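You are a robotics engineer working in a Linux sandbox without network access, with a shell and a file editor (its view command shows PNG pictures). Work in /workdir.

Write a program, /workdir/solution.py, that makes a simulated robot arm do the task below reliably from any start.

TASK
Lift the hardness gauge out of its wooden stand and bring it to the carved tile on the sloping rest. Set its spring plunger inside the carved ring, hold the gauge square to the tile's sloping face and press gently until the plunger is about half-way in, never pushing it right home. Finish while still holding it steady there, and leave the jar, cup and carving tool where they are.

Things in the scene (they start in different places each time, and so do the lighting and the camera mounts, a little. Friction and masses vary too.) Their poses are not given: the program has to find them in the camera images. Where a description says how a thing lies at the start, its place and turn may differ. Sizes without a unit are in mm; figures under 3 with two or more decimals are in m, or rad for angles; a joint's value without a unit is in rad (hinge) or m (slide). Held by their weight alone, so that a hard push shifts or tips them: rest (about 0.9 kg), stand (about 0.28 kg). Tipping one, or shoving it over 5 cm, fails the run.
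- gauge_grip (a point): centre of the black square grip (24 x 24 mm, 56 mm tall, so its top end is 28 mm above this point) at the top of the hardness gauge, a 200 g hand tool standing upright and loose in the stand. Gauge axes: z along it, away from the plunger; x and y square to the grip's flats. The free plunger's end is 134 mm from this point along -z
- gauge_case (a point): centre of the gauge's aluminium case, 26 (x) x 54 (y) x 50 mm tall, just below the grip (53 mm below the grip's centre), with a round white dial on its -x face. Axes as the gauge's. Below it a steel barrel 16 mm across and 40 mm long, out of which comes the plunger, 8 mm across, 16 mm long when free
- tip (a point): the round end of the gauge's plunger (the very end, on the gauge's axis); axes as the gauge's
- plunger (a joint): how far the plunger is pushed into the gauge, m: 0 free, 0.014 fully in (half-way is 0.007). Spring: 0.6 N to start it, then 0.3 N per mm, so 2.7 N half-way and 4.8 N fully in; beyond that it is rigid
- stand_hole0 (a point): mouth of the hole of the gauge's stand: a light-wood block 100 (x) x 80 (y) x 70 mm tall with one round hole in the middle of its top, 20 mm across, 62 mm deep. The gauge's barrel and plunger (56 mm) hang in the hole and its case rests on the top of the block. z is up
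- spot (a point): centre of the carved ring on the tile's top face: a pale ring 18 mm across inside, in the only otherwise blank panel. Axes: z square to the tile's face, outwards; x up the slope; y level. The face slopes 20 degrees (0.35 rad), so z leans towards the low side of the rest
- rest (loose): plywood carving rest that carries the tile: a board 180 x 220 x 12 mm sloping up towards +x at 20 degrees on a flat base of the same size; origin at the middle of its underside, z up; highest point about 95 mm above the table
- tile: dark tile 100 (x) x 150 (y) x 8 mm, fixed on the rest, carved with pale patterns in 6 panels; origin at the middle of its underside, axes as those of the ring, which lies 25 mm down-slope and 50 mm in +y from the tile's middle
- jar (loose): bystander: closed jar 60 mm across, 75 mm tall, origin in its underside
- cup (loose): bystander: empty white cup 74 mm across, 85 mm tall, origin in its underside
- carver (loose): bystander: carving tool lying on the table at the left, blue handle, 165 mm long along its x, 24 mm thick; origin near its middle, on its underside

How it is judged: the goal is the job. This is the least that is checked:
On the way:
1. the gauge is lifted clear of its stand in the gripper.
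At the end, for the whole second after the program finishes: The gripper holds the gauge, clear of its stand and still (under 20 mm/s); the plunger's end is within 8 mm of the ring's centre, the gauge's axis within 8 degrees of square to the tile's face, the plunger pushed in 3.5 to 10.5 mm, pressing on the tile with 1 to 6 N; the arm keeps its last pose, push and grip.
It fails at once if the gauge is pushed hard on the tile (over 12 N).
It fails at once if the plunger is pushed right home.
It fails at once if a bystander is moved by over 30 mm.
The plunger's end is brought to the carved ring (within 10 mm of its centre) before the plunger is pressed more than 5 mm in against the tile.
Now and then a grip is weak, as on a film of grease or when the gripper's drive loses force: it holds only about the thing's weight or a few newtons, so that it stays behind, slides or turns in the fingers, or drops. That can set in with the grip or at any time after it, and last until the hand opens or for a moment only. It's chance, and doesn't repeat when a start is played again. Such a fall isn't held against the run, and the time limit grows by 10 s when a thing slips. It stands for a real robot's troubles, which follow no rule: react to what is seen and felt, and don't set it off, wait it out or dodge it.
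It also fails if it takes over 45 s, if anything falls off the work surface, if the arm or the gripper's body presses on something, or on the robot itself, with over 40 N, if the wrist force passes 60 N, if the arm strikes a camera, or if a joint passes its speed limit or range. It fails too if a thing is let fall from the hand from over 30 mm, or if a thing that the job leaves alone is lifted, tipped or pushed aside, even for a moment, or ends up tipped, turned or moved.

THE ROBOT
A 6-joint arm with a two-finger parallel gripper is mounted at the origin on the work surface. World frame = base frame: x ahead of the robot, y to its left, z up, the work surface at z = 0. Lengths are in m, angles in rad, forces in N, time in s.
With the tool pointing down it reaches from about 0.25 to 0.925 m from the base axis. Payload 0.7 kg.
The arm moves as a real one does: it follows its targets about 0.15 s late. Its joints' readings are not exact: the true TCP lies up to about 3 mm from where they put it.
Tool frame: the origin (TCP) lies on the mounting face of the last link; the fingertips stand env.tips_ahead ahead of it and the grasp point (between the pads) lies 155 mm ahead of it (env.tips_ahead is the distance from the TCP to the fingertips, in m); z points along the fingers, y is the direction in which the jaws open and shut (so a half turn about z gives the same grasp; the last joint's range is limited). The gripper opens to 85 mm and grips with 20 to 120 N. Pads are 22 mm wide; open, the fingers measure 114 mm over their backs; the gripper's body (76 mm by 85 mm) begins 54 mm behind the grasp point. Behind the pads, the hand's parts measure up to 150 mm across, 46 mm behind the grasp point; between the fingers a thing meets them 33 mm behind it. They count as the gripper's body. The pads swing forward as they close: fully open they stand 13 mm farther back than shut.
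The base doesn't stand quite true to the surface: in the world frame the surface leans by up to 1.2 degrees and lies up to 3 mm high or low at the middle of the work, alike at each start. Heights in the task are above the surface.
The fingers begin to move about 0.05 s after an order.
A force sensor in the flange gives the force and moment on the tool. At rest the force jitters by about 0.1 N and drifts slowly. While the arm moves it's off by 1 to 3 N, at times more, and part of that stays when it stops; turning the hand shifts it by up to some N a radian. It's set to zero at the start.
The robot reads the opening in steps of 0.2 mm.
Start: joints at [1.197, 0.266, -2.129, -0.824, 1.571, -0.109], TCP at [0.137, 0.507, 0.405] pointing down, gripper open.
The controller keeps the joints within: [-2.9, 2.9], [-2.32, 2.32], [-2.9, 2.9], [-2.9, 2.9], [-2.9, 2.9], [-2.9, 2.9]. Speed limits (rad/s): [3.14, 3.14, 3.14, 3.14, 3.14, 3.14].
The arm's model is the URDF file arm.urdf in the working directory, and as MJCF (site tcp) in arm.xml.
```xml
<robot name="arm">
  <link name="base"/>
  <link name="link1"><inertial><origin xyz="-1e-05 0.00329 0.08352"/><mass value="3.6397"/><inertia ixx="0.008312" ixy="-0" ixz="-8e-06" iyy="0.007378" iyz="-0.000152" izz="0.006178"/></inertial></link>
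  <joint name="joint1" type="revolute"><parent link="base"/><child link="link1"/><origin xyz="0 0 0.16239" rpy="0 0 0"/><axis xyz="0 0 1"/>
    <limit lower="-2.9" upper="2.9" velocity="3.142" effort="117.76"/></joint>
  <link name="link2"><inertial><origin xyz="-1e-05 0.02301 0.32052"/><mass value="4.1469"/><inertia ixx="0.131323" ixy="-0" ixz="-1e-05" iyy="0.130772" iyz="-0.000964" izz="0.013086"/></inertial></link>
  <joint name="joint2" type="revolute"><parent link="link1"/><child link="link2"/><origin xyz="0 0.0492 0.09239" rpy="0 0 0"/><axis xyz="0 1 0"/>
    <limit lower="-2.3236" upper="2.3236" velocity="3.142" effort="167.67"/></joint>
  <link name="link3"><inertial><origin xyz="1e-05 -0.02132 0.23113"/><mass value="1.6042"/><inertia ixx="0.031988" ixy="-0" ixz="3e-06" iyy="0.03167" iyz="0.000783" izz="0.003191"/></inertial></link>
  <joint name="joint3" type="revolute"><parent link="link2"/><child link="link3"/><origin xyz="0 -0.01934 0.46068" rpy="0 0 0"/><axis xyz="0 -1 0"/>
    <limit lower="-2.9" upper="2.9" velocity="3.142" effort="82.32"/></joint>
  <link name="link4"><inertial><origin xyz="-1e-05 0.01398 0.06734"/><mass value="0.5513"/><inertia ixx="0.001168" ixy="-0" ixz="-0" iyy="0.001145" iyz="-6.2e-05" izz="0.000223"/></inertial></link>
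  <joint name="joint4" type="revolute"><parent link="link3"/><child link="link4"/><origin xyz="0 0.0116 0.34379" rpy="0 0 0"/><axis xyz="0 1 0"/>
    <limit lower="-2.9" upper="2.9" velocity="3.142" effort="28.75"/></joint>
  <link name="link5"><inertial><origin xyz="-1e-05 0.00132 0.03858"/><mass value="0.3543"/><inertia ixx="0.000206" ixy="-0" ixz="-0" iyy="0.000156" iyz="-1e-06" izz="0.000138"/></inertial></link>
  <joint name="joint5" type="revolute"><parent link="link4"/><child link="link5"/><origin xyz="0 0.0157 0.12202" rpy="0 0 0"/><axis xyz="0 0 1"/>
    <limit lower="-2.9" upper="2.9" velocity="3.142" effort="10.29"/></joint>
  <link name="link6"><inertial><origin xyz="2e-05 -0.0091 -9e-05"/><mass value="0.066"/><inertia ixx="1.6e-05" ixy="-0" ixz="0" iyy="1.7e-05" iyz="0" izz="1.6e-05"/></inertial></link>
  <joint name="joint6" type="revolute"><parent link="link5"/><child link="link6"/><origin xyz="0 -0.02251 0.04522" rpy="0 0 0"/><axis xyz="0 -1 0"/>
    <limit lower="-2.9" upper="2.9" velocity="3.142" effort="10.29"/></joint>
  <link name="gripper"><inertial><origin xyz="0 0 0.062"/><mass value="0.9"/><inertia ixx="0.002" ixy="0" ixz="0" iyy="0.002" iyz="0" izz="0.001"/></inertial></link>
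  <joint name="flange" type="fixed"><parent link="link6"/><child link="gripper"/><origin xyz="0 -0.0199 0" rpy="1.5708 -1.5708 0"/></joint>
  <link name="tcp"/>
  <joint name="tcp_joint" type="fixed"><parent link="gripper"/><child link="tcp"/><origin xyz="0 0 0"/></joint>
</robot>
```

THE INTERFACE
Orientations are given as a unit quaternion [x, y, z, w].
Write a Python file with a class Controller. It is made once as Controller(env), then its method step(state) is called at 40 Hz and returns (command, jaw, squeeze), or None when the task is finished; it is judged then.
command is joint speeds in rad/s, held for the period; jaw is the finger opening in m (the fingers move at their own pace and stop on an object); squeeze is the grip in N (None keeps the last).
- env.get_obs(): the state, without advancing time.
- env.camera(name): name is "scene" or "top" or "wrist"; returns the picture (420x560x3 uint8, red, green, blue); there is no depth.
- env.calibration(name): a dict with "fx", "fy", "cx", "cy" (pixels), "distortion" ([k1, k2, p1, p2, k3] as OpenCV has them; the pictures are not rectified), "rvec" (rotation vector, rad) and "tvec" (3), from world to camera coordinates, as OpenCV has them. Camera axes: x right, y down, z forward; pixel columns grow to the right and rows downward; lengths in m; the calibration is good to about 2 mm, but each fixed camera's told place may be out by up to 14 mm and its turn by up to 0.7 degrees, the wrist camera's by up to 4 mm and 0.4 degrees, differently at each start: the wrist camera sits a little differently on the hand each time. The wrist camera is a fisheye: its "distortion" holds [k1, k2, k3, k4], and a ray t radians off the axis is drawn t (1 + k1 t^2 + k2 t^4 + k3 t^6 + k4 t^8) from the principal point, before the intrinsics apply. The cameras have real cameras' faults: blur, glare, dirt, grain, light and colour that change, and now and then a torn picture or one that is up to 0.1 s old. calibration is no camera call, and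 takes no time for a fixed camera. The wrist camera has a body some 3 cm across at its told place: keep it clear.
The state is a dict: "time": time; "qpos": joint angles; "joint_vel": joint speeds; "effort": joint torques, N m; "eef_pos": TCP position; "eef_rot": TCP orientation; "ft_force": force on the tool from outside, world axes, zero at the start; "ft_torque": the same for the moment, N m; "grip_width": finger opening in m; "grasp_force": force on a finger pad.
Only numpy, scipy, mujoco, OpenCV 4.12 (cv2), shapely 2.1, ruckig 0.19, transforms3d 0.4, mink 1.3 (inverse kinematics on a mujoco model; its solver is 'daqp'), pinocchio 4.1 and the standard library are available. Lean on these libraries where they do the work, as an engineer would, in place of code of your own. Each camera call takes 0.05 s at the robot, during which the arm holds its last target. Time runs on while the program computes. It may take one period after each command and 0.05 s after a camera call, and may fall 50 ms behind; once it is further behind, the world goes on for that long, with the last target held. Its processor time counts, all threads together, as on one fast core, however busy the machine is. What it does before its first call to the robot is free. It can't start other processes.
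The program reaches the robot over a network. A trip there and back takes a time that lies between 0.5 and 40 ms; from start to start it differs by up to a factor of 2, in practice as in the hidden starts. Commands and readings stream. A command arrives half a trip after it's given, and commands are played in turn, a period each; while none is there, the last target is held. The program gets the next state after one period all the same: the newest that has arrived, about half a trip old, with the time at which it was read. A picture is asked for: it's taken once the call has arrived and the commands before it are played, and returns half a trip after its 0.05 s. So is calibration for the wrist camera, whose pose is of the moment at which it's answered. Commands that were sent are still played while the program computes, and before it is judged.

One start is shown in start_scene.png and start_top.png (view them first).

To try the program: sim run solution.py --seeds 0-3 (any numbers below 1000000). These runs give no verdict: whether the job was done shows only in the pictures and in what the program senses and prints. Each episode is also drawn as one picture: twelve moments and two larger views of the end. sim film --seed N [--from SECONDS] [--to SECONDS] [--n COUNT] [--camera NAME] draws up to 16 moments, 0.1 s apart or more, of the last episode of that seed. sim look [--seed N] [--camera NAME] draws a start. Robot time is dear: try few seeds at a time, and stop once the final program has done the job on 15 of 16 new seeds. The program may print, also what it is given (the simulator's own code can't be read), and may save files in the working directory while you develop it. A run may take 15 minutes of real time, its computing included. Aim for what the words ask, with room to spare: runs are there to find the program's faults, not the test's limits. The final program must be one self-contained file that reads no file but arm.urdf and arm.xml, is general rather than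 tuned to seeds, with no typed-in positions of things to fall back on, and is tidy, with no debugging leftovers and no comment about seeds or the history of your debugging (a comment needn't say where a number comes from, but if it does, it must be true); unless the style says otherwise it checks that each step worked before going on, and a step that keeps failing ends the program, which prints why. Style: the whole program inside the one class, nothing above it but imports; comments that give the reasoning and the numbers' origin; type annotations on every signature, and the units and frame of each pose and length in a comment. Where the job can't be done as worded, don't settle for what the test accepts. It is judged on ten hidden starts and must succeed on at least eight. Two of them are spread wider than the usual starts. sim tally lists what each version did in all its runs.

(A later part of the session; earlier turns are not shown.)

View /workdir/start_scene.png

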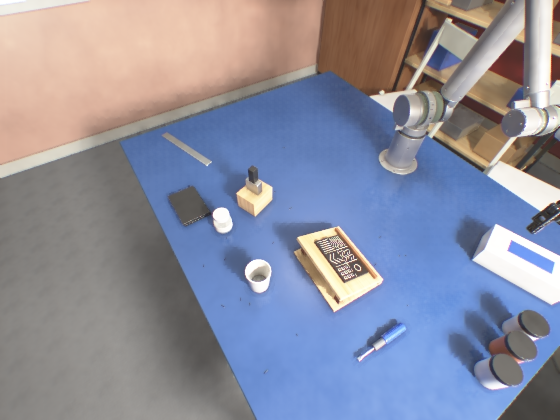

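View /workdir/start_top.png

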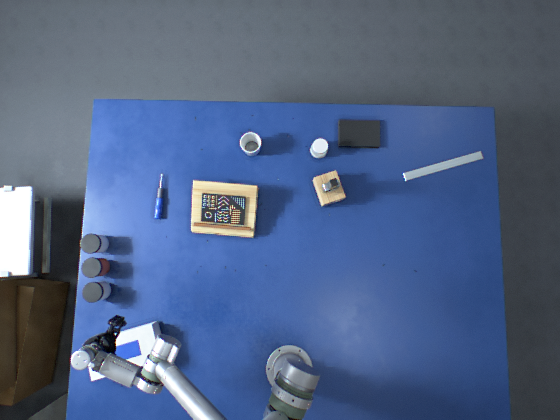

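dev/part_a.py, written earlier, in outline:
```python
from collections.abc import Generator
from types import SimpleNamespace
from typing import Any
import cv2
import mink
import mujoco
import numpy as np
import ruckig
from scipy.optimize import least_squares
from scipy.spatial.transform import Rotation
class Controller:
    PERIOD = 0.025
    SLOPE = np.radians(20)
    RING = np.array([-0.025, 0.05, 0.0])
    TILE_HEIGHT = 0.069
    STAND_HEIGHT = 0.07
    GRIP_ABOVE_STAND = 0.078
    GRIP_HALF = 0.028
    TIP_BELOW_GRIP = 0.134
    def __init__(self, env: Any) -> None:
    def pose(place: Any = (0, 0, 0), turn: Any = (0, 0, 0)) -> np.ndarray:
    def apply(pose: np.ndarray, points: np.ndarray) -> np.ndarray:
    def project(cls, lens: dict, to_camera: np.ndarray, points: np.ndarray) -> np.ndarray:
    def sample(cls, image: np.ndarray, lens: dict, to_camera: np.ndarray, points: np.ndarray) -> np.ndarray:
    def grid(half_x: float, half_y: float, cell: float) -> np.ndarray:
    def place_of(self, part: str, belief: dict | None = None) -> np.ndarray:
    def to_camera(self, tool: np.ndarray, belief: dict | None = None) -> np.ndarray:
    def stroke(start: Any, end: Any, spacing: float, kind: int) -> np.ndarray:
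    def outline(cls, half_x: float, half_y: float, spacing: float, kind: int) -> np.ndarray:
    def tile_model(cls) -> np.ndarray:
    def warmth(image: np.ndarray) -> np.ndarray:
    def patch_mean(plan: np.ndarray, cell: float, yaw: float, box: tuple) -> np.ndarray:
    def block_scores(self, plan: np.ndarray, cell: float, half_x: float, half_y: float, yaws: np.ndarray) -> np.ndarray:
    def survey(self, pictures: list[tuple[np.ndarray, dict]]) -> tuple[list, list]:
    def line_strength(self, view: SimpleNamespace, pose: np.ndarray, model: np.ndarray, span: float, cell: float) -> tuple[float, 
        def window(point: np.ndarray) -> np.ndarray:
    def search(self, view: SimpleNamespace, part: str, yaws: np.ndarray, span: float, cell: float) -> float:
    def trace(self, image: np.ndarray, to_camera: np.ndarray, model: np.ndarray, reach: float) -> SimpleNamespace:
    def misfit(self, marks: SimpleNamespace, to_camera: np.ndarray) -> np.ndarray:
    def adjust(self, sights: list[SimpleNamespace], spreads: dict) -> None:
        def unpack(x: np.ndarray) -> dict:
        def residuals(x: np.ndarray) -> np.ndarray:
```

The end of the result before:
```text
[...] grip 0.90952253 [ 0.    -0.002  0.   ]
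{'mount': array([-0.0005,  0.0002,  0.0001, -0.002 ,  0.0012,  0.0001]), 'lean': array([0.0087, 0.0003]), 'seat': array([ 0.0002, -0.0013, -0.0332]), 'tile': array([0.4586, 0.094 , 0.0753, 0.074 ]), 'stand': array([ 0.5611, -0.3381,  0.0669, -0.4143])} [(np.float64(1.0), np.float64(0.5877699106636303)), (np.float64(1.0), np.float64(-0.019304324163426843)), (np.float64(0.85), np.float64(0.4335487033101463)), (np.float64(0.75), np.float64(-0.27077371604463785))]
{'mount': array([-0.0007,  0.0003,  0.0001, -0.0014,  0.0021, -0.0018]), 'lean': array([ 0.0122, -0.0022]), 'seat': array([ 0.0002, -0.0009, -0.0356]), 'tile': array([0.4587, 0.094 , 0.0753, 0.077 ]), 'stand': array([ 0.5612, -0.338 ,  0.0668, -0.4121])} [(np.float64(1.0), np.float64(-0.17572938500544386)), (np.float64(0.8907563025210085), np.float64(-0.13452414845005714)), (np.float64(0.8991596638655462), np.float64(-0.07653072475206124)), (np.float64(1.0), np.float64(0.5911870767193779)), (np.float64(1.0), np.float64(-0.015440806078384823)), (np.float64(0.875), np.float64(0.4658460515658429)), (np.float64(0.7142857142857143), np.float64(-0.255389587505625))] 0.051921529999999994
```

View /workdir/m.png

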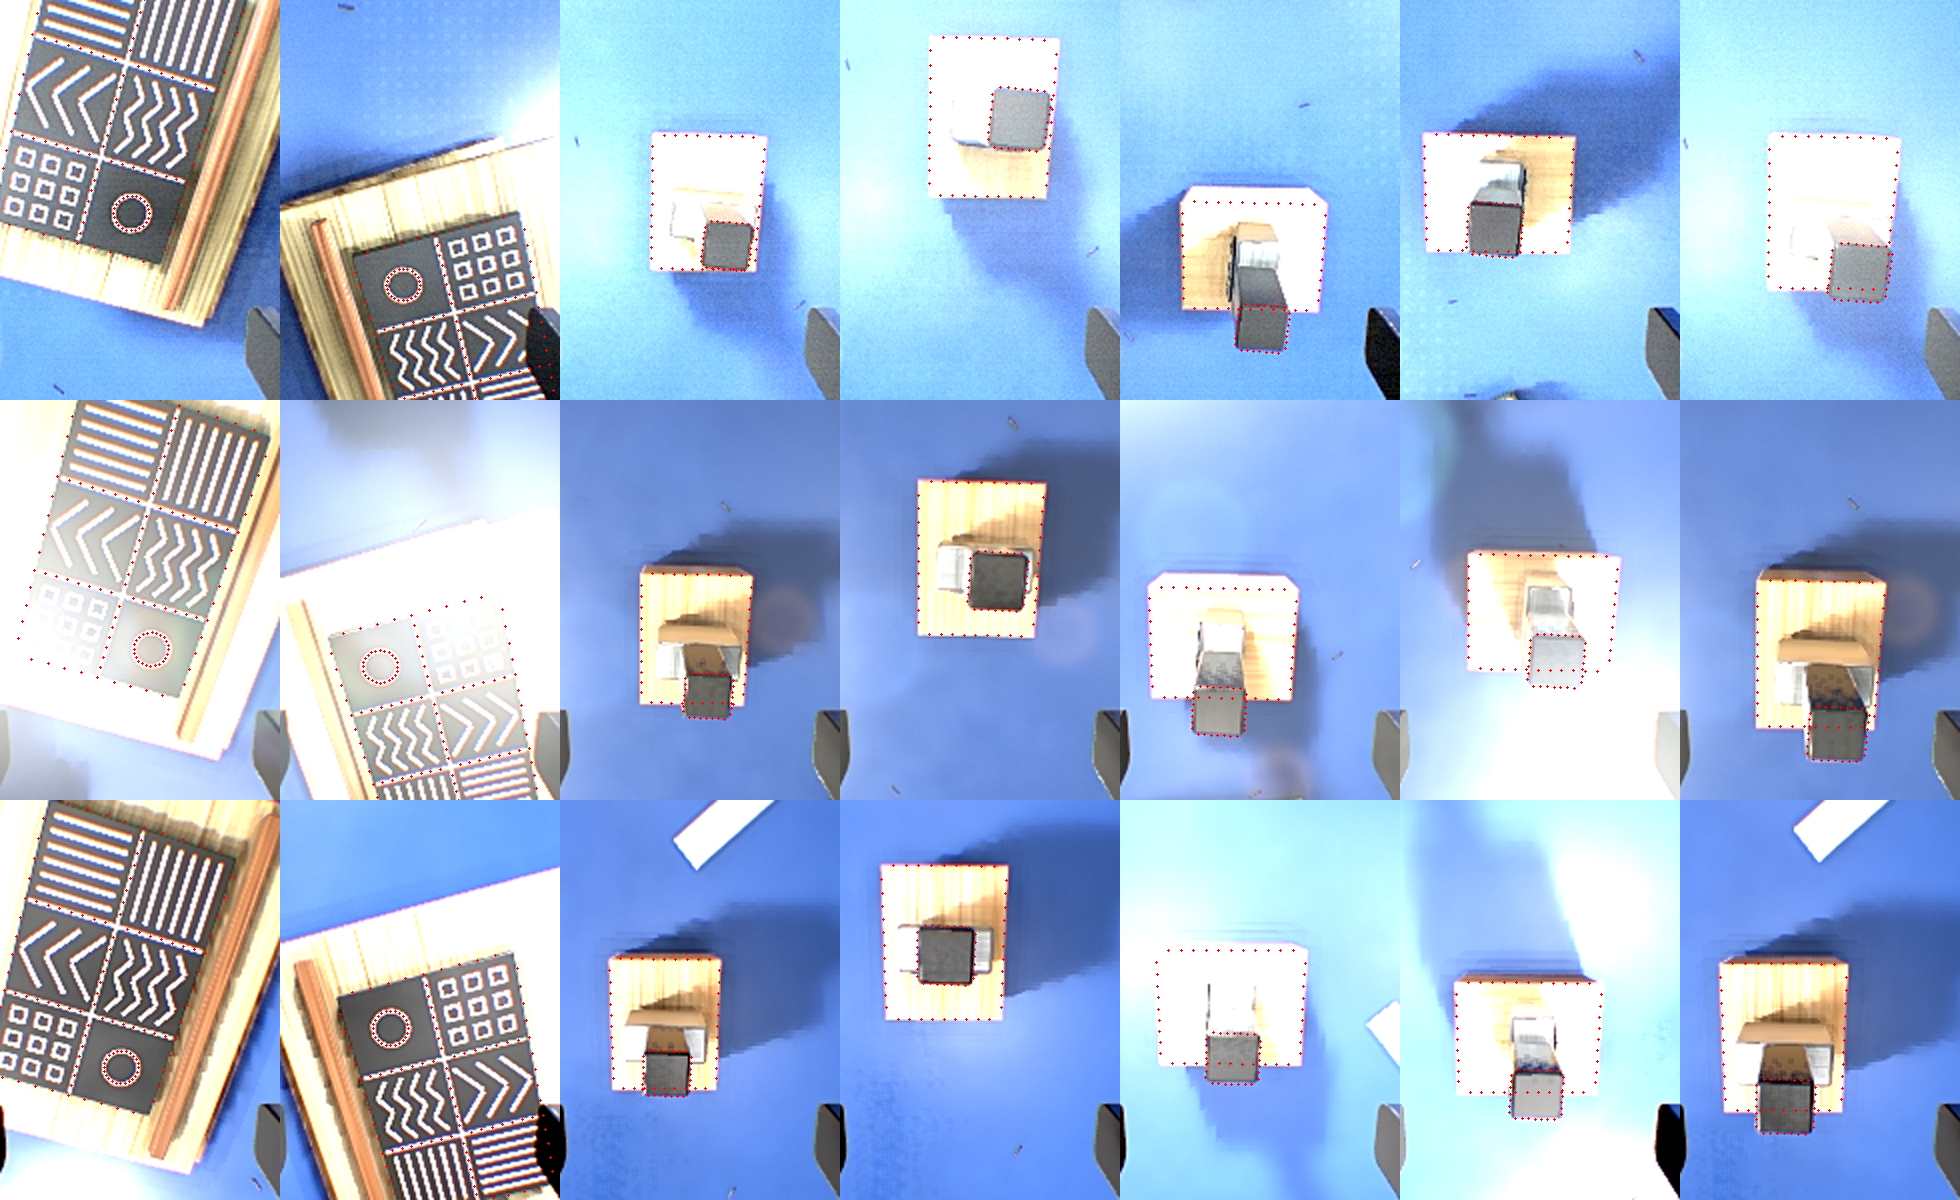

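```bash
cd /workdir; cat > dev/part_b.py <<'E'

    # ---------------------------------------------------------------- motion
    def setup(self):
        self.arm = mink.Configuration(mujoco.MjModel.from_xml_path("arm.xml"))
        self.goal = mink.FrameTask("tcp", "site", 1.0, 1.0, lm_damping=1e-6)
        self.state = self.env.get_obs()
        self.target = self.state["qpos"].copy()
        self.jaw, self.squeeze = 0.085, 60.0
        self.job = self.run(); self.log=[]; self.shots=[]; self.tag=''

    def step(self, state):
        if not hasattr(self,'job'): self.setup()
        self.state = state; self.log.append((state,self.target,self.tag))
        target = next(self.job, None)
        if target is None:
            import pickle,os
            n=len([f for f in os.listdir('/workdir/data') if f.startswith('p2')])
            pickle.dump((self.shots,self.log,self.belief,self.told_mount,self.lens),open(f'/workdir/data/p2_{n}.pkl','wb'))
            return None
        speeds, self.target = (target - self.target) / self.PERIOD, target
        return speeds, self.jaw, self.squeeze

    def tool_at(self, joints):
        self.arm.update(joints)
        return self.arm.get_transform_frame_to_world("tcp", "site").as_matrix()

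    def joints_for(self, tool):
        self.arm.update(self.target)
        self.goal.set_target(mink.SE3.from_matrix(tool))
        for _ in range(60):
            move = mink.solve_ik(self.arm, [self.goal], 1.0, "daqp", damping=1e-6)
            size = np.abs(move).max()
            self.arm.integrate_inplace(move * min(1, 0.4 / (size + 1e-12)), 1.0)
            if size < 1e-4: break
        return self.arm.q.copy()

    def profile(self, start, end, speed, accel):
        plan = ruckig.InputParameter(len(start))
        plan.current_position, plan.target_position = list(start), list(end)
        plan.max_velocity, plan.max_acceleration, plan.max_jerk = list(speed), list(accel), [8 * a for a in accel]
        plan.synchronization = ruckig.Synchronization.Phase
        path = ruckig.Trajectory(len(start))
        ruckig.Ruckig(len(start)).calculate(plan, path)
        for k in range(1, int(path.duration / self.PERIOD) + 2):
            yield np.array(path.at_time(min(k * self.PERIOD, path.duration))[0])

    def swing(self, tool, pace=1.0):
        yield from self.profile(self.target, self.joints_for(tool), np.array([1.4]*5+[2.4])*pace, np.array([3.5]*5+[9.])*pace**2)

    def slide(self, tool, speed, accel=0.6):
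        start = self.tool_at(self.target)
        shift = tool[:3,3]-start[:3,3]; turn = Rotation.from_matrix(start[:3,:3].T@tool[:3,:3]).as_rotvec()
        length = max(np.linalg.norm(shift), 0.15*np.linalg.norm(turn), 1e-6)
        for s in self.profile([0.],[length],[speed],[accel]):
            t = start @ self.pose(turn=turn*s[0]/length); t[:3,3]+=shift*s[0]/length
            yield self.joints_for(t)

    def hold(self, t):
        for _ in range(round(t/self.PERIOD)): yield self.target

    def settle(self):
        for _ in range(60):
            yield self.target
            if np.abs(self.state['joint_vel']).max()<0.01: break

    def look(self, tag, n=3):
        yield from self.settle()
        im=np.median([self.env.camera('wrist') for _ in range(n)],0).astype(np.float32)
        st=self.env.get_obs()
        v=SimpleNamespace(tool=self.tool_at(st['qpos']),grey=im.mean(2),red=np.ascontiguousarray(im[...,0]))
        self.shots.append((tag,'wrist',im.astype(np.uint8),v.tool,st))
        return v

    def facing(self, face, height, spin=0.):
        return face @ self.pose((0,0,height),(0,0,spin)) @ self.pose(turn=(np.pi,0,0))

    def run(self):
        np.set_printoptions(precision=4,suppress=True,linewidth=170)
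        k=self.lens=self.env.calibration('wrist')
        self.told_mount=np.linalg.inv(self.pose(k['tvec'],k['rvec'])@self.tool_at(self.target))
        R,S=self.survey([(self.env.camera(c).astype(np.float32),self.env.calibration(c)) for c in ('top','scene')])
        self.belief['tile']=np.array([*R[0][:2],self.TILE_HEIGHT,R[0][2]])
        sp={'tile':[.02,.02,.01,.1]}; si=[]
        for spin in (0,-1.57,1.2):
            yield from self.swing(self.facing(self.place_of('tile')@self.pose(self.RING),0.31,spin))
            v=yield from self.look('tile')
            s=SimpleNamespace(view=v,part='tile');si.append(s)
            print(self.search(v,'tile',np.radians(np.arange(-12,13,2)) if spin==0 else [0],.04 if spin==0 else .015,.0012))
            self.refine([s],sp,(3,2));print(self.belief['tile'],s.agreement,self.state['time'],self.target-self.state['qpos'])
        sp.update(mount=[.003]*3+[.005]*3,lean=[.015]*2)
        self.adjust(si,sp);self.refine(si,sp,(2,))
        self.belief['stand']=np.array([*S[0][:2],.07,S[0][2]])
        off=self.pose(-self.told_mount[:3,3]*[1,1,0])
        yield from self.swing(self.facing(self.place_of('stand'),0.34)@off)
        v=yield from self.look('stand')
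        print(self.search(SimpleNamespace(tool=v.tool,grey=v.red),'stand',np.radians(np.arange(-90,90,6)),.04,.002))
        yield from self.swing(self.facing(self.place_of('stand'),0.29)@off)
        v=yield from self.look('grip')
        print(self.search(v,'grip',np.radians(np.arange(-45,45,7.5)),.008,.001))
        g=[SimpleNamespace(view=v,part=p) for p in ('stand','grip')]
        sg={'stand':[.02,.02,.01,.1],'seat':[.001,.001,.3]}
        self.refine(g,sg,(3,2))
        yield from self.swing(self.facing(self.place_of('grip'),0.185))
        v=yield from self.look('grip')
        g+=[SimpleNamespace(view=v,part=p) for p in ('stand','grip')]
        self.refine(g,sg,(4,2));self.refine(si+g,{**sp,**sg},(2,));print(self.belief,np.array([s.agreement for s in si+g]),self.state['time'])
        self.jaw=0.05
        grasp=self.facing(self.place_of('grip'),0.155-0.028+0.003)
        self.tag='descend';yield from self.slide(grasp,0.1)
        yield from self.look('pre')
        self.jaw=0.;self.tag='close';yield from self.hold(.7)
        yield from self.look('closed')
        self.tag='lift';yield from self.slide(grasp@self.pose((0,0,-.02)),0.1)
        yield from self.look('lift')
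        yield from self.slide(grasp@self.pose((0,0,-.1)),0.15)
        yield from self.look('lift')
        ring=self.place_of('tile')@self.pose(self.RING);L=0.155+0.003+0.134
        self.tag='carry';yield from self.swing(self.facing(ring,L+.09,-1.57),.6)
        yield from self.look('above')
        self.tag='down';yield from self.slide(self.facing(ring,L+.02,-1.57),.1)
        yield from self.look('hover')
        yield from self.slide(self.facing(ring,L+.007,-1.57),.03)
        self.tag='tare';yield from self.hold(1.)
        self.tag='press';yield from self.slide(self.facing(ring,L-.006,-1.57),.005)
        self.tag='hold';yield from self.hold(1.)
        yield from self.look('pressed')
E
cat dev/part_a.py dev/part_b.py > dev/p2.py; sim run dev/p2.py --seeds 4-6
cat > dev/d.py <<'E'
import pickle,sys,cv2,numpy as np
rows=[]
for n in sys.argv[1:]:
    sh=pickle.load(open(n,'rb'))[0]
    rows.append(np.hstack([cv2.resize(s[2][150:350,230:350,::-1],None,fx=2.5,fy=2.5,interpolation=cv2.INTER_CUBIC) for s in sh[-7:] if s[0]!='pre']))
cv2.imwrite('m.png',np.vstack(rows))
E
python dev/d.py data/p2_*; python -c "import matplotlib"
```

View /workdir/m.png

```text
seed 4: ran (25.07 s, 0.62 s of it while the program computed)
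  peaks (forces smoothed over 0.04 s; joint_speed as a share of its limit): {'wrist_N': 6.35, 'joint_speed': 0.74}
  printed:
    0.67215693
    [ 0.5651 -0.1641  0.0661 -0.4261] 0.9831932773109243 2.4 [-0.0023  0.0021 -0.0018 -0.0002 -0.0003  0.0003]
    0.81775737
    [ 0.5636 -0.1634  0.0682 -0.4297] 1.0 4.0083 [-0.0001  0.0006 -0.0005  0.0003  0.0007  0.0006]
    0.82414186
    [ 0.5657 -0.1627  0.0667 -0.4263] 0.957983193277311 6.1917 [ 0.0016 -0.0007 -0.0005  0.0014 -0.0005 -0.0005]
    0.9219054
    0.9154954
    {'mount': array([-0.0011,  0.0004, -0.001 , -0.0028,  0.0028, -0.0059]), 'lean': array([ 0.0116, -0.0011]), 'seat': array([ 0.0001, -0.0004, -0.0277]), 'tile': array([ 0.5644, -0.1627,  0.0688, -0.4177]), 'stand': array([ 0.6467,  0.1514,  0.0698, -0.39  ])} [1.     1.     0.9328 1.     1.     0.9    0.8571] 10.2167
seed 5: ran (25.33 s, 0.62 s of it while the program computed)
  peaks (forces smoothed over 0.04 s; joint_speed as a share of its limit): {'wrist_N': 3.17, 'joint_speed': 0.74}
  printed:
    0.5678772
    [ 0.4742  0.1149  0.0721 -0.2293] 0.907563025210084 2.025 [-0.002   0.002  -0.0018 -0.0003 -0.0003  0.0003]
    0.6618166
    [ 0.4694  0.1147  0.0717 -0.2321] 0.907563025210084 3.8333 [ 0.0012 -0.0005  0.0007  0.0013 -0.      0.0001]
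    0.6295885
    [ 0.4744  0.1188  0.0718 -0.2302] 0.8403361344537815 5.9667 [-0.      0.0005 -0.0021 -0.0009 -0.     -0.0008]
    0.9126455
    0.9073151
    {'mount': array([-0.0016,  0.0016,  0.0015, -0.0041,  0.0005, -0.0009]), 'lean': array([ 0.0077, -0.0012]), 'seat': array([-0.0001, -0.0008, -0.03  ]), 'tile': array([ 0.4719,  0.1171,  0.0709, -0.2264]), 'stand': array([ 0.6477, -0.0799,  0.0648, -0.5554])} [0.9076 0.9328 0.8403 1.     0.8929 0.85   1.    ] 10.075
seed 6: ran (25.28 s, 0.61 s of it while the program computed)
  peaks (forces smoothed over 0.04 s; joint_speed as a share of its limit): {'wrist_N': 7.38, 'joint_speed': 0.74}
  printed:
    0.4068735
    [ 0.5043 -0.1229  0.0728 -0.1336] 0.8403361344537815 2.4667 [-0.0021  0.0019 -0.0016 -0.0002  0.0002 -0.0003]
    0.68998045
    [ 0.5036 -0.1215  0.0731 -0.1363] 0.9243697478991597 4.2167 [ 0.0015 -0.0006 -0.0005  0.0002  0.      0.0005]
    0.7981268
    [ 0.5062 -0.1225  0.0724 -0.1347] 0.9831932773109243 6.325 [ 0.001   0.0005 -0.0005  0.0006 -0.0007 -0.0009]
    0.7979597
    0.8327012
    {'mount': array([-0.0016, -0.001 , -0.0006, -0.0041,  0.0016, -0.0025]), 'lean': array([ 0.0139, -0.003 ]), 'seat': array([ 0.0002, -0.0008, -0.1876]), 'tile': array([ 0.5047, -0.1216,  0.0739, -0.1281]), 'stand': array([ 0.5524,  0.2337,  0.0745, -0.217 ])} [0.8319 0.9244 0.9412 0.65   1.     0.55   1.    ] 10.375
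seed 4 drawn, picture: /workdir/pics/film_7_4.png
seed 5 drawn, picture: /workdir/pics/film_7_5.png
seed 6 drawn, picture: /workdir/pics/film_7_6.png
3 run
Traceback (most recent call last):
  File "<string>", line 1, in <module>
    import matplotlib
ModuleNotFoundError: No module named 'matplotlib'
```

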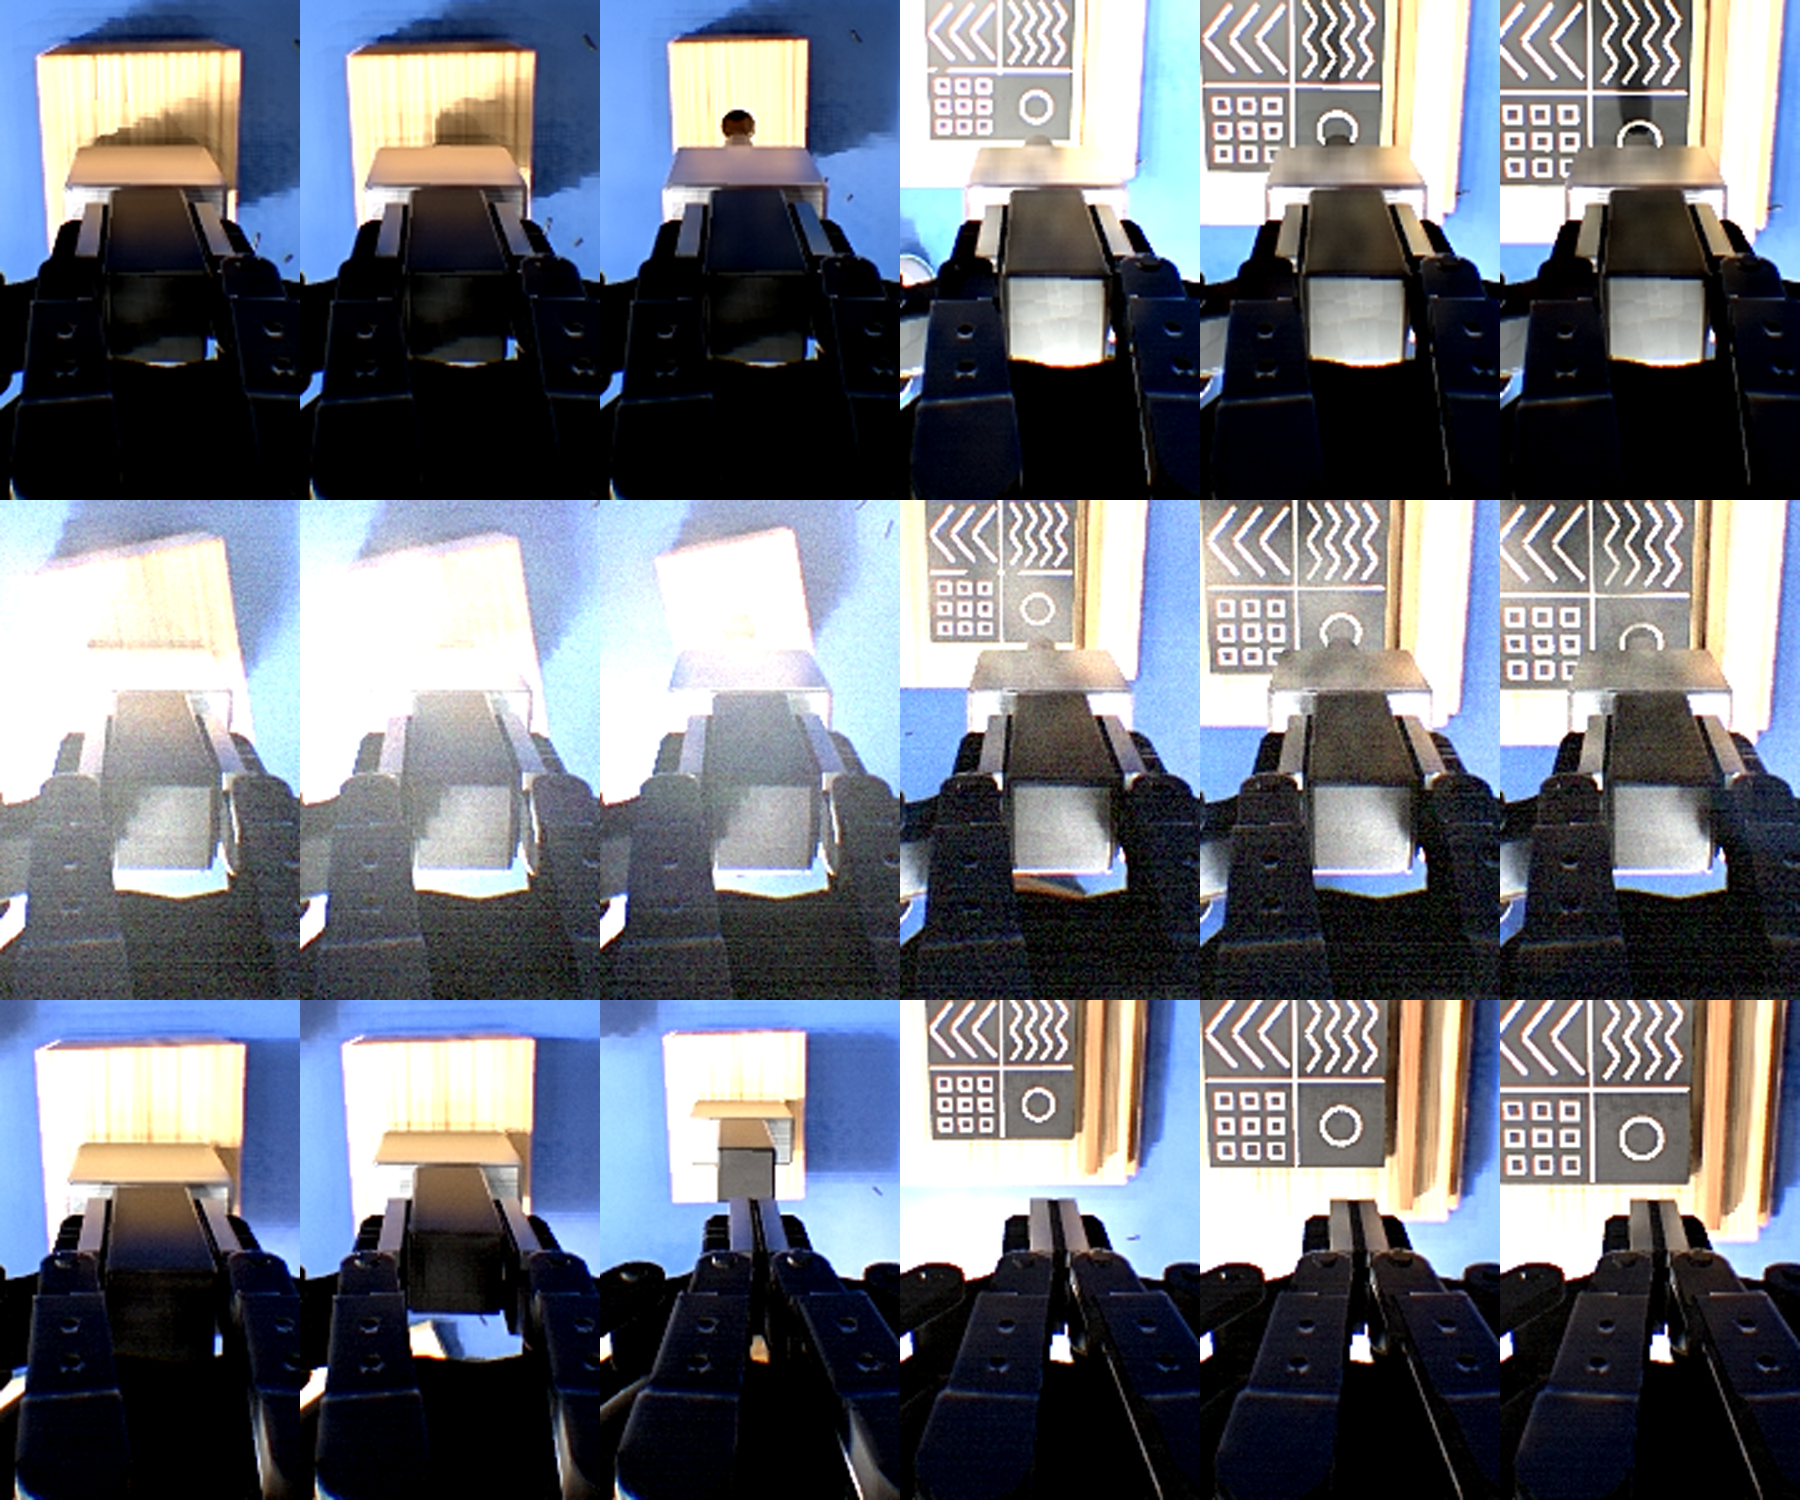

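```bash
cd /workdir; cat > dev/e.py <<'E'
import pickle,sys,cv2,numpy as np
from scipy.spatial.transform import Rotation as R
rows=[]
for n in sys.argv[1:]:
    sh,log=pickle.load(open(n,'rb'))[:2]
    log=[l for l in log if l[0]['time']>9]
    t=np.array([l[0]['time'] for l in log]);Rm=R.from_quat([l[0]['eef_rot'] for l in log])
    F=Rm.inv().apply([l[0]['ft_force'] for l in log]);M=Rm.inv().apply([l[0]['ft_torque'] for l in log])
    im=np.full((520,1800,3),255,np.uint8);X=((t-t[0])/(t[-1]-t[0])*1790).astype(int)
    for k in range(-4,5): cv2.line(im,(0,200-k*40),(1800,200-k*40),(220,220,220) if k else (0,0,0))
    def pl(y,c): cv2.polylines(im,[np.c_[X,y].astype(np.int32)],False,c)
    for k,c in enumerate([(0,0,255),(0,160,0),(255,0,0)]): pl(200-F[:,k]*40,c);pl(440-M[:,k]*200,c)
    pl(520-np.array([l[0]['grasp_force'] for l in log])*2,(0,0,0));pl(520-np.array([l[0]['grip_width'] for l in log])*2000,(200,0,200))
    for i in range(1,len(log)):
        if log[i][2]!=log[i-1][2]: cv2.line(im,(X[i],0),(X[i],520),(150,150,150));cv2.putText(im,f"{log[i][2]} {t[i]:.1f}",(X[i],15),0,.5,(0,0,0))
    rows.append(im)
    print([(s[0],round(s[4]['grip_width'],4),round(s[4]['grasp_force'],1)) for s in sh[-7:]])
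cv2.imwrite('m2.png',np.vstack(rows))
E
python dev/e.py data/p2_*
```

View /workdir/m2.png

View /workdir/pics/film_7_4.png

```text
[('pre', 0.05, 0.0), ('closed', 0.0234, 60.0), ('lift', 0.0234, 59.4), ('lift', 0.0234, 59.4), ('above', 0.0234, 59.4), ('hover', 0.0234, 59.4), ('pressed', 0.0234, 59.7)]
[('pre', 0.05, 0.0), ('closed', 0.0234, 60.5), ('lift', 0.0234, 59.7), ('lift', 0.0234, 59.7), ('above', 0.0234, 59.8), ('hover', 0.0234, 59.8), ('pressed', 0.0234, 60.0)]
[('pre', 0.05, 0.0), ('closed', 0.024, 3.9), ('lift', 0.024, 3.9), ('lift', 0.0, 0.0), ('above', 0.0, 0.0), ('hover', 0.0, 0.0), ('pressed', 0.0, 0.0)]
```

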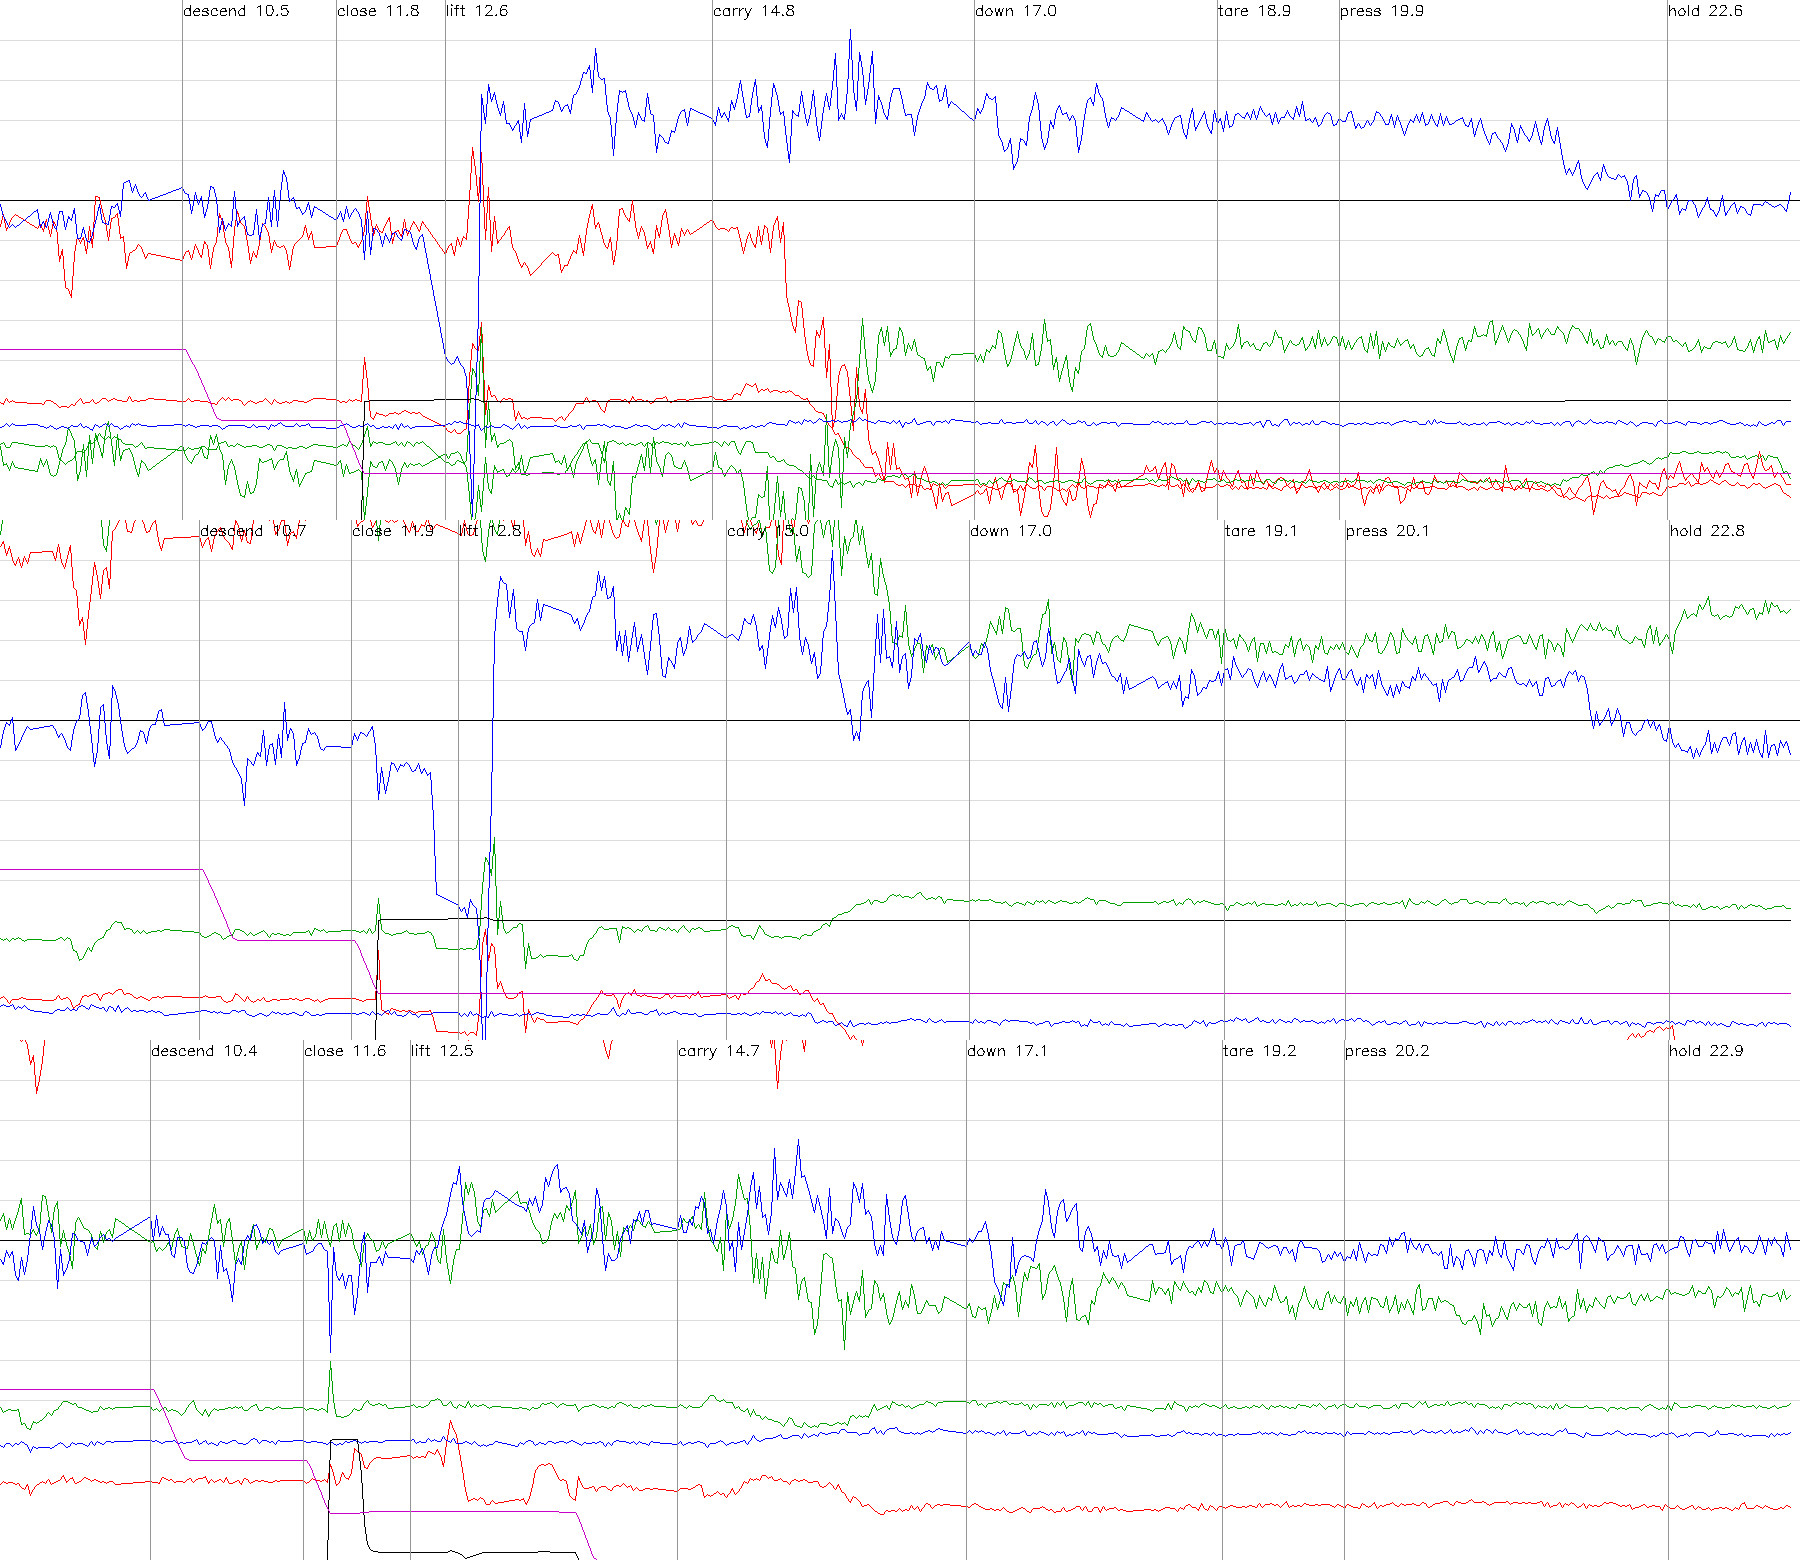

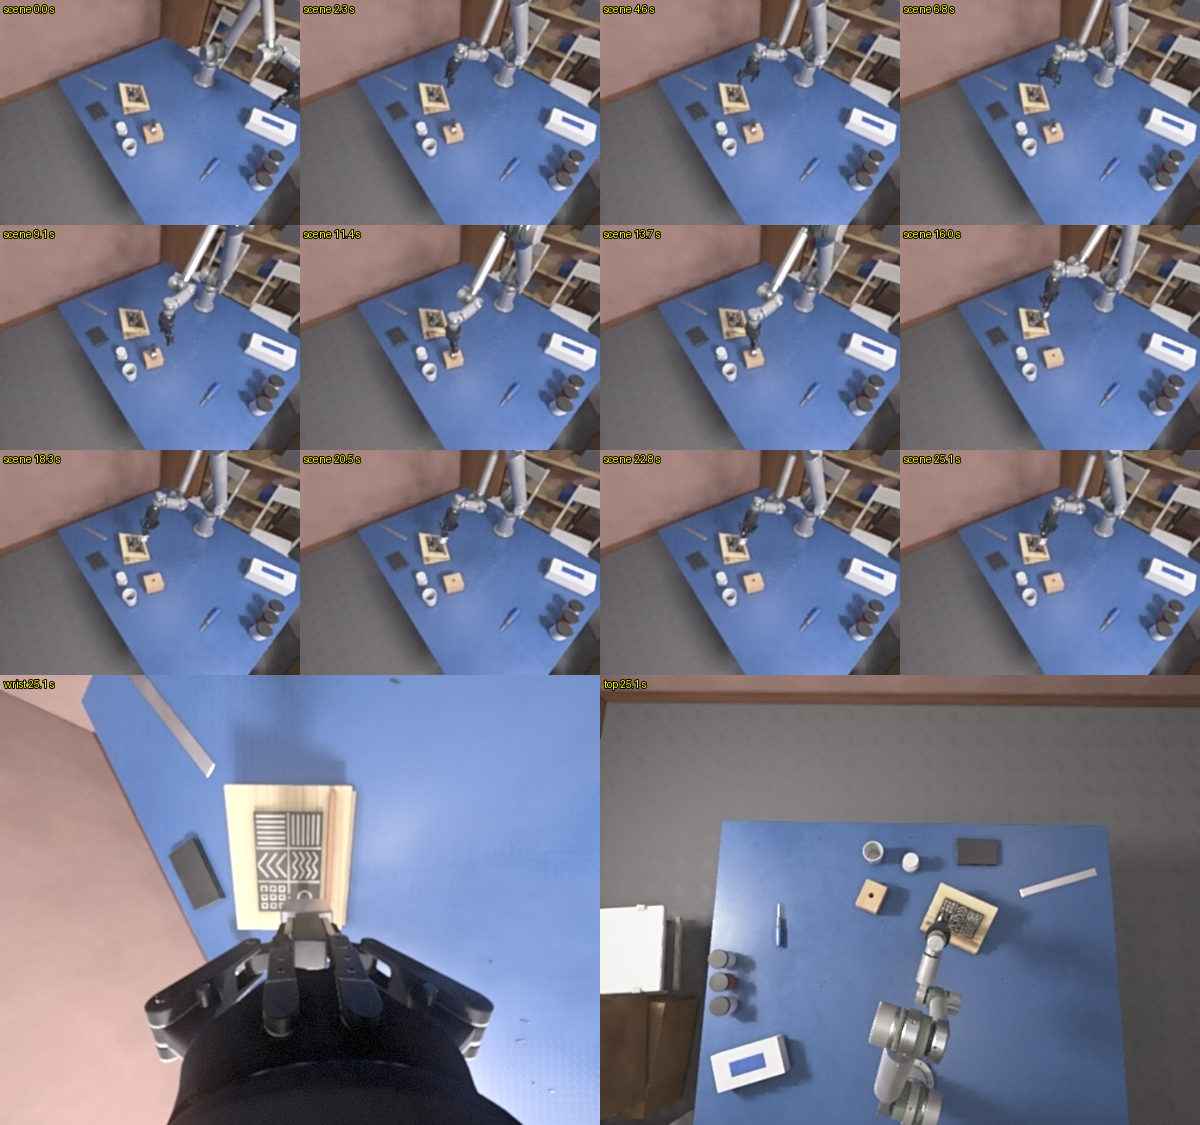

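```bash
cd /workdir; cat > dev/f.py <<'E'
import sys,pickle,time;sys.path.insert(0,'dev')
from part_a import *
rows=[]
for n in range(2):
    sh,log,b,tm,lens=pickle.load(open(f'data/p2_{n}.pkl','rb'))
    c=Controller(None);c.belief=b;c.told_mount=tm;c.lens=lens
    held=c.pose((0,0,.158),(np.pi,0,0));row=[]
    P=[]
    for hx,hy,z0,z1 in ((.012,.012,-.028,.028),(.013,.027,-.078,-.028)):
        P+=[(x,y,z) for x in (-hx,hx) for y in np.linspace(-hy,hy,7) for z in (z0,z1)]+[(hx,y,z) for y in (-hy,hy) for z in np.linspace(z0,z1,7)]
    P+=[(.008*np.cos(a),.008*np.sin(a),-.118) for a in np.linspace(-1.3,1.3,7)]
    for s in (sh[-5],sh[-4],sh[-2]):
        im=cv2.resize((255*(s[2][190:310,245:340,::-1]/255)**.6).astype(np.uint8),None,fx=6,fy=6,interpolation=cv2.INTER_CUBIC)
        for u in c.project(lens,c.to_camera(np.eye(4))@held,np.array(P)): cv2.circle(im,tuple(np.round((u-[245,190]+.5)*6-.5).astype(int)),2,(0,0,255),-1)
        row.append(im)
    rows.append(np.hstack(row))
cv2.imwrite('m.png',np.vstack(rows))
E
python dev/f.py
```

View /workdir/m.png

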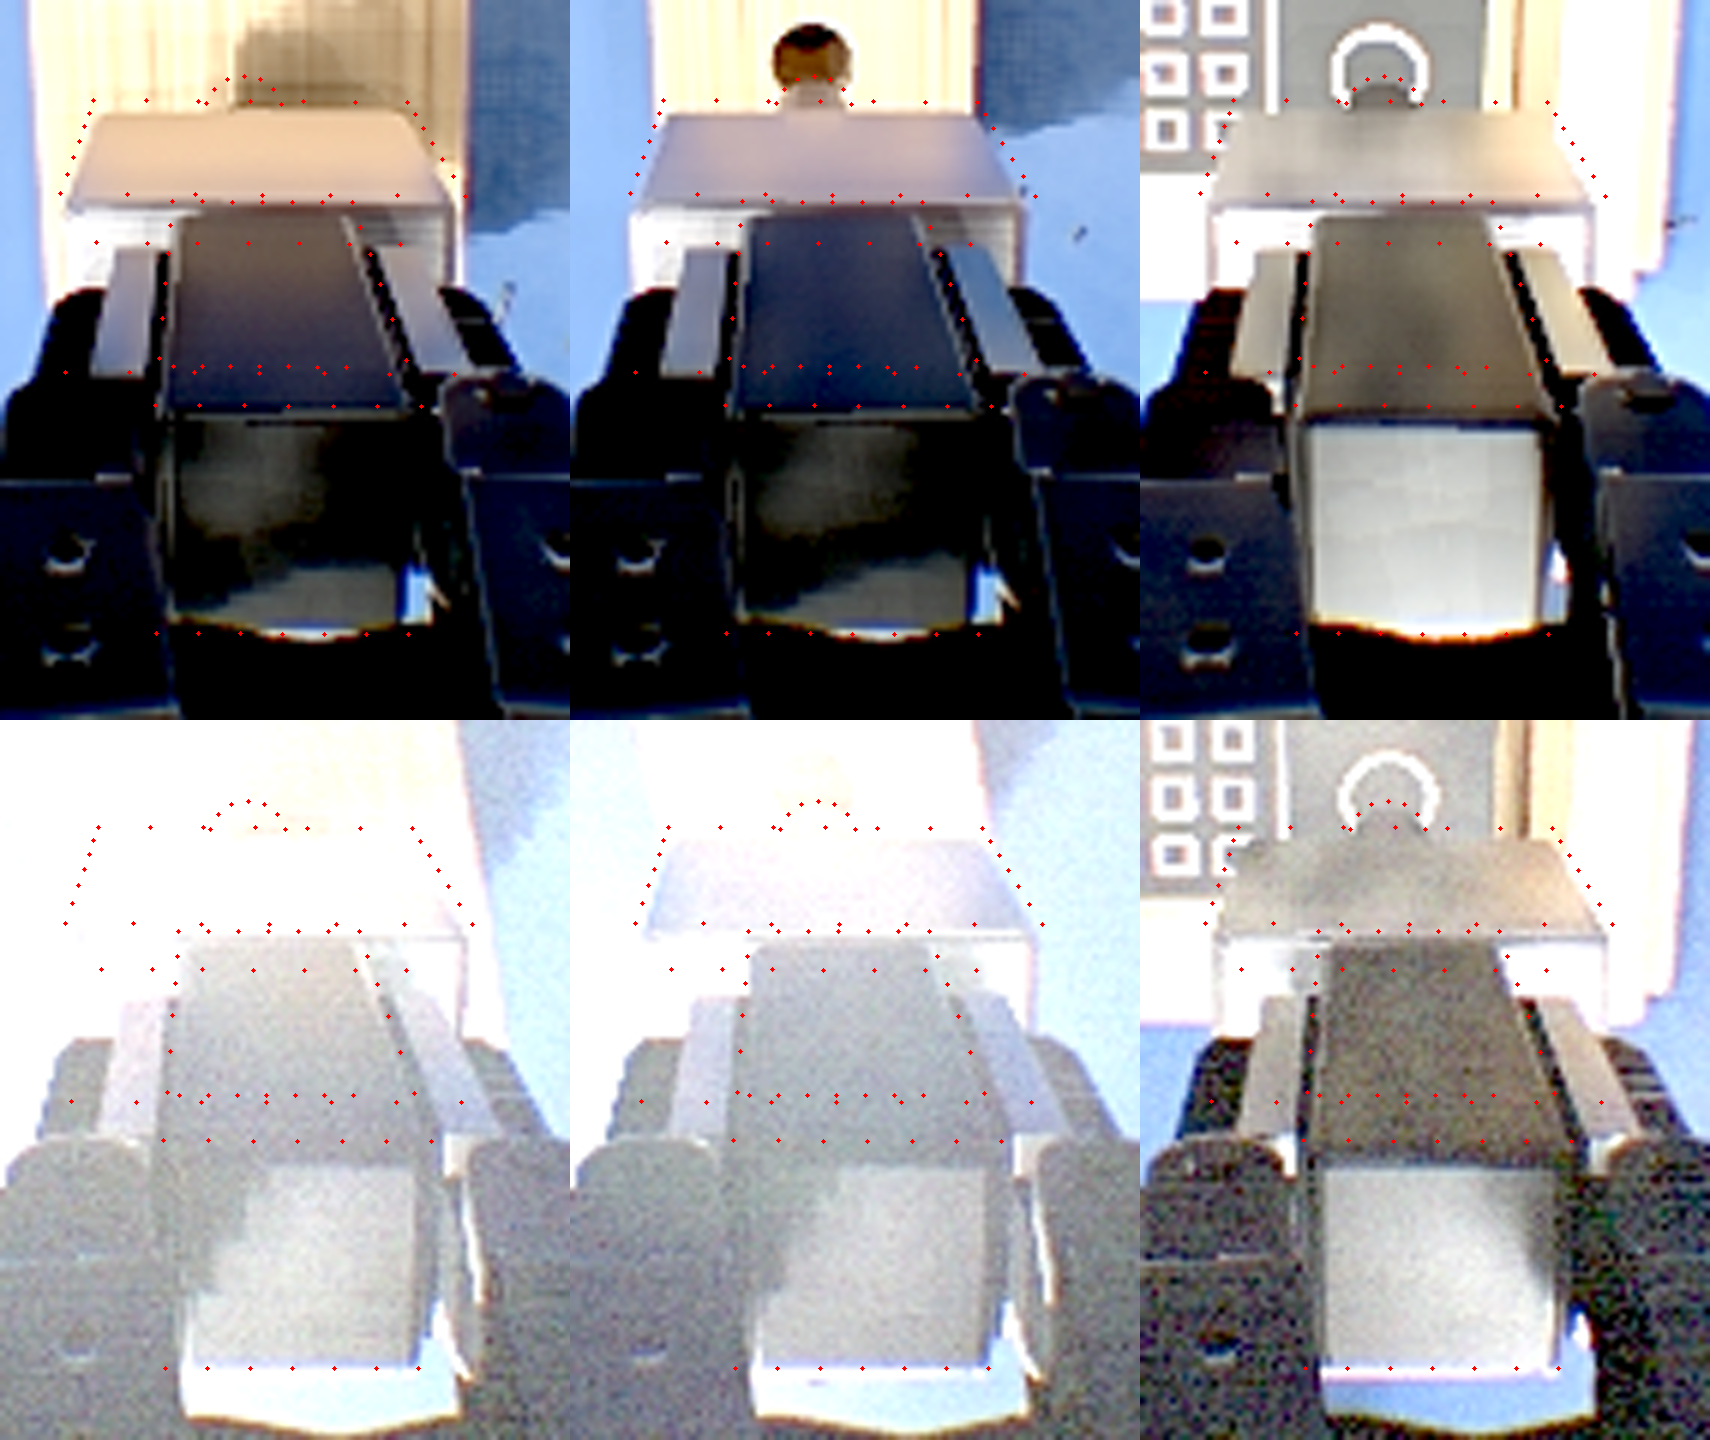

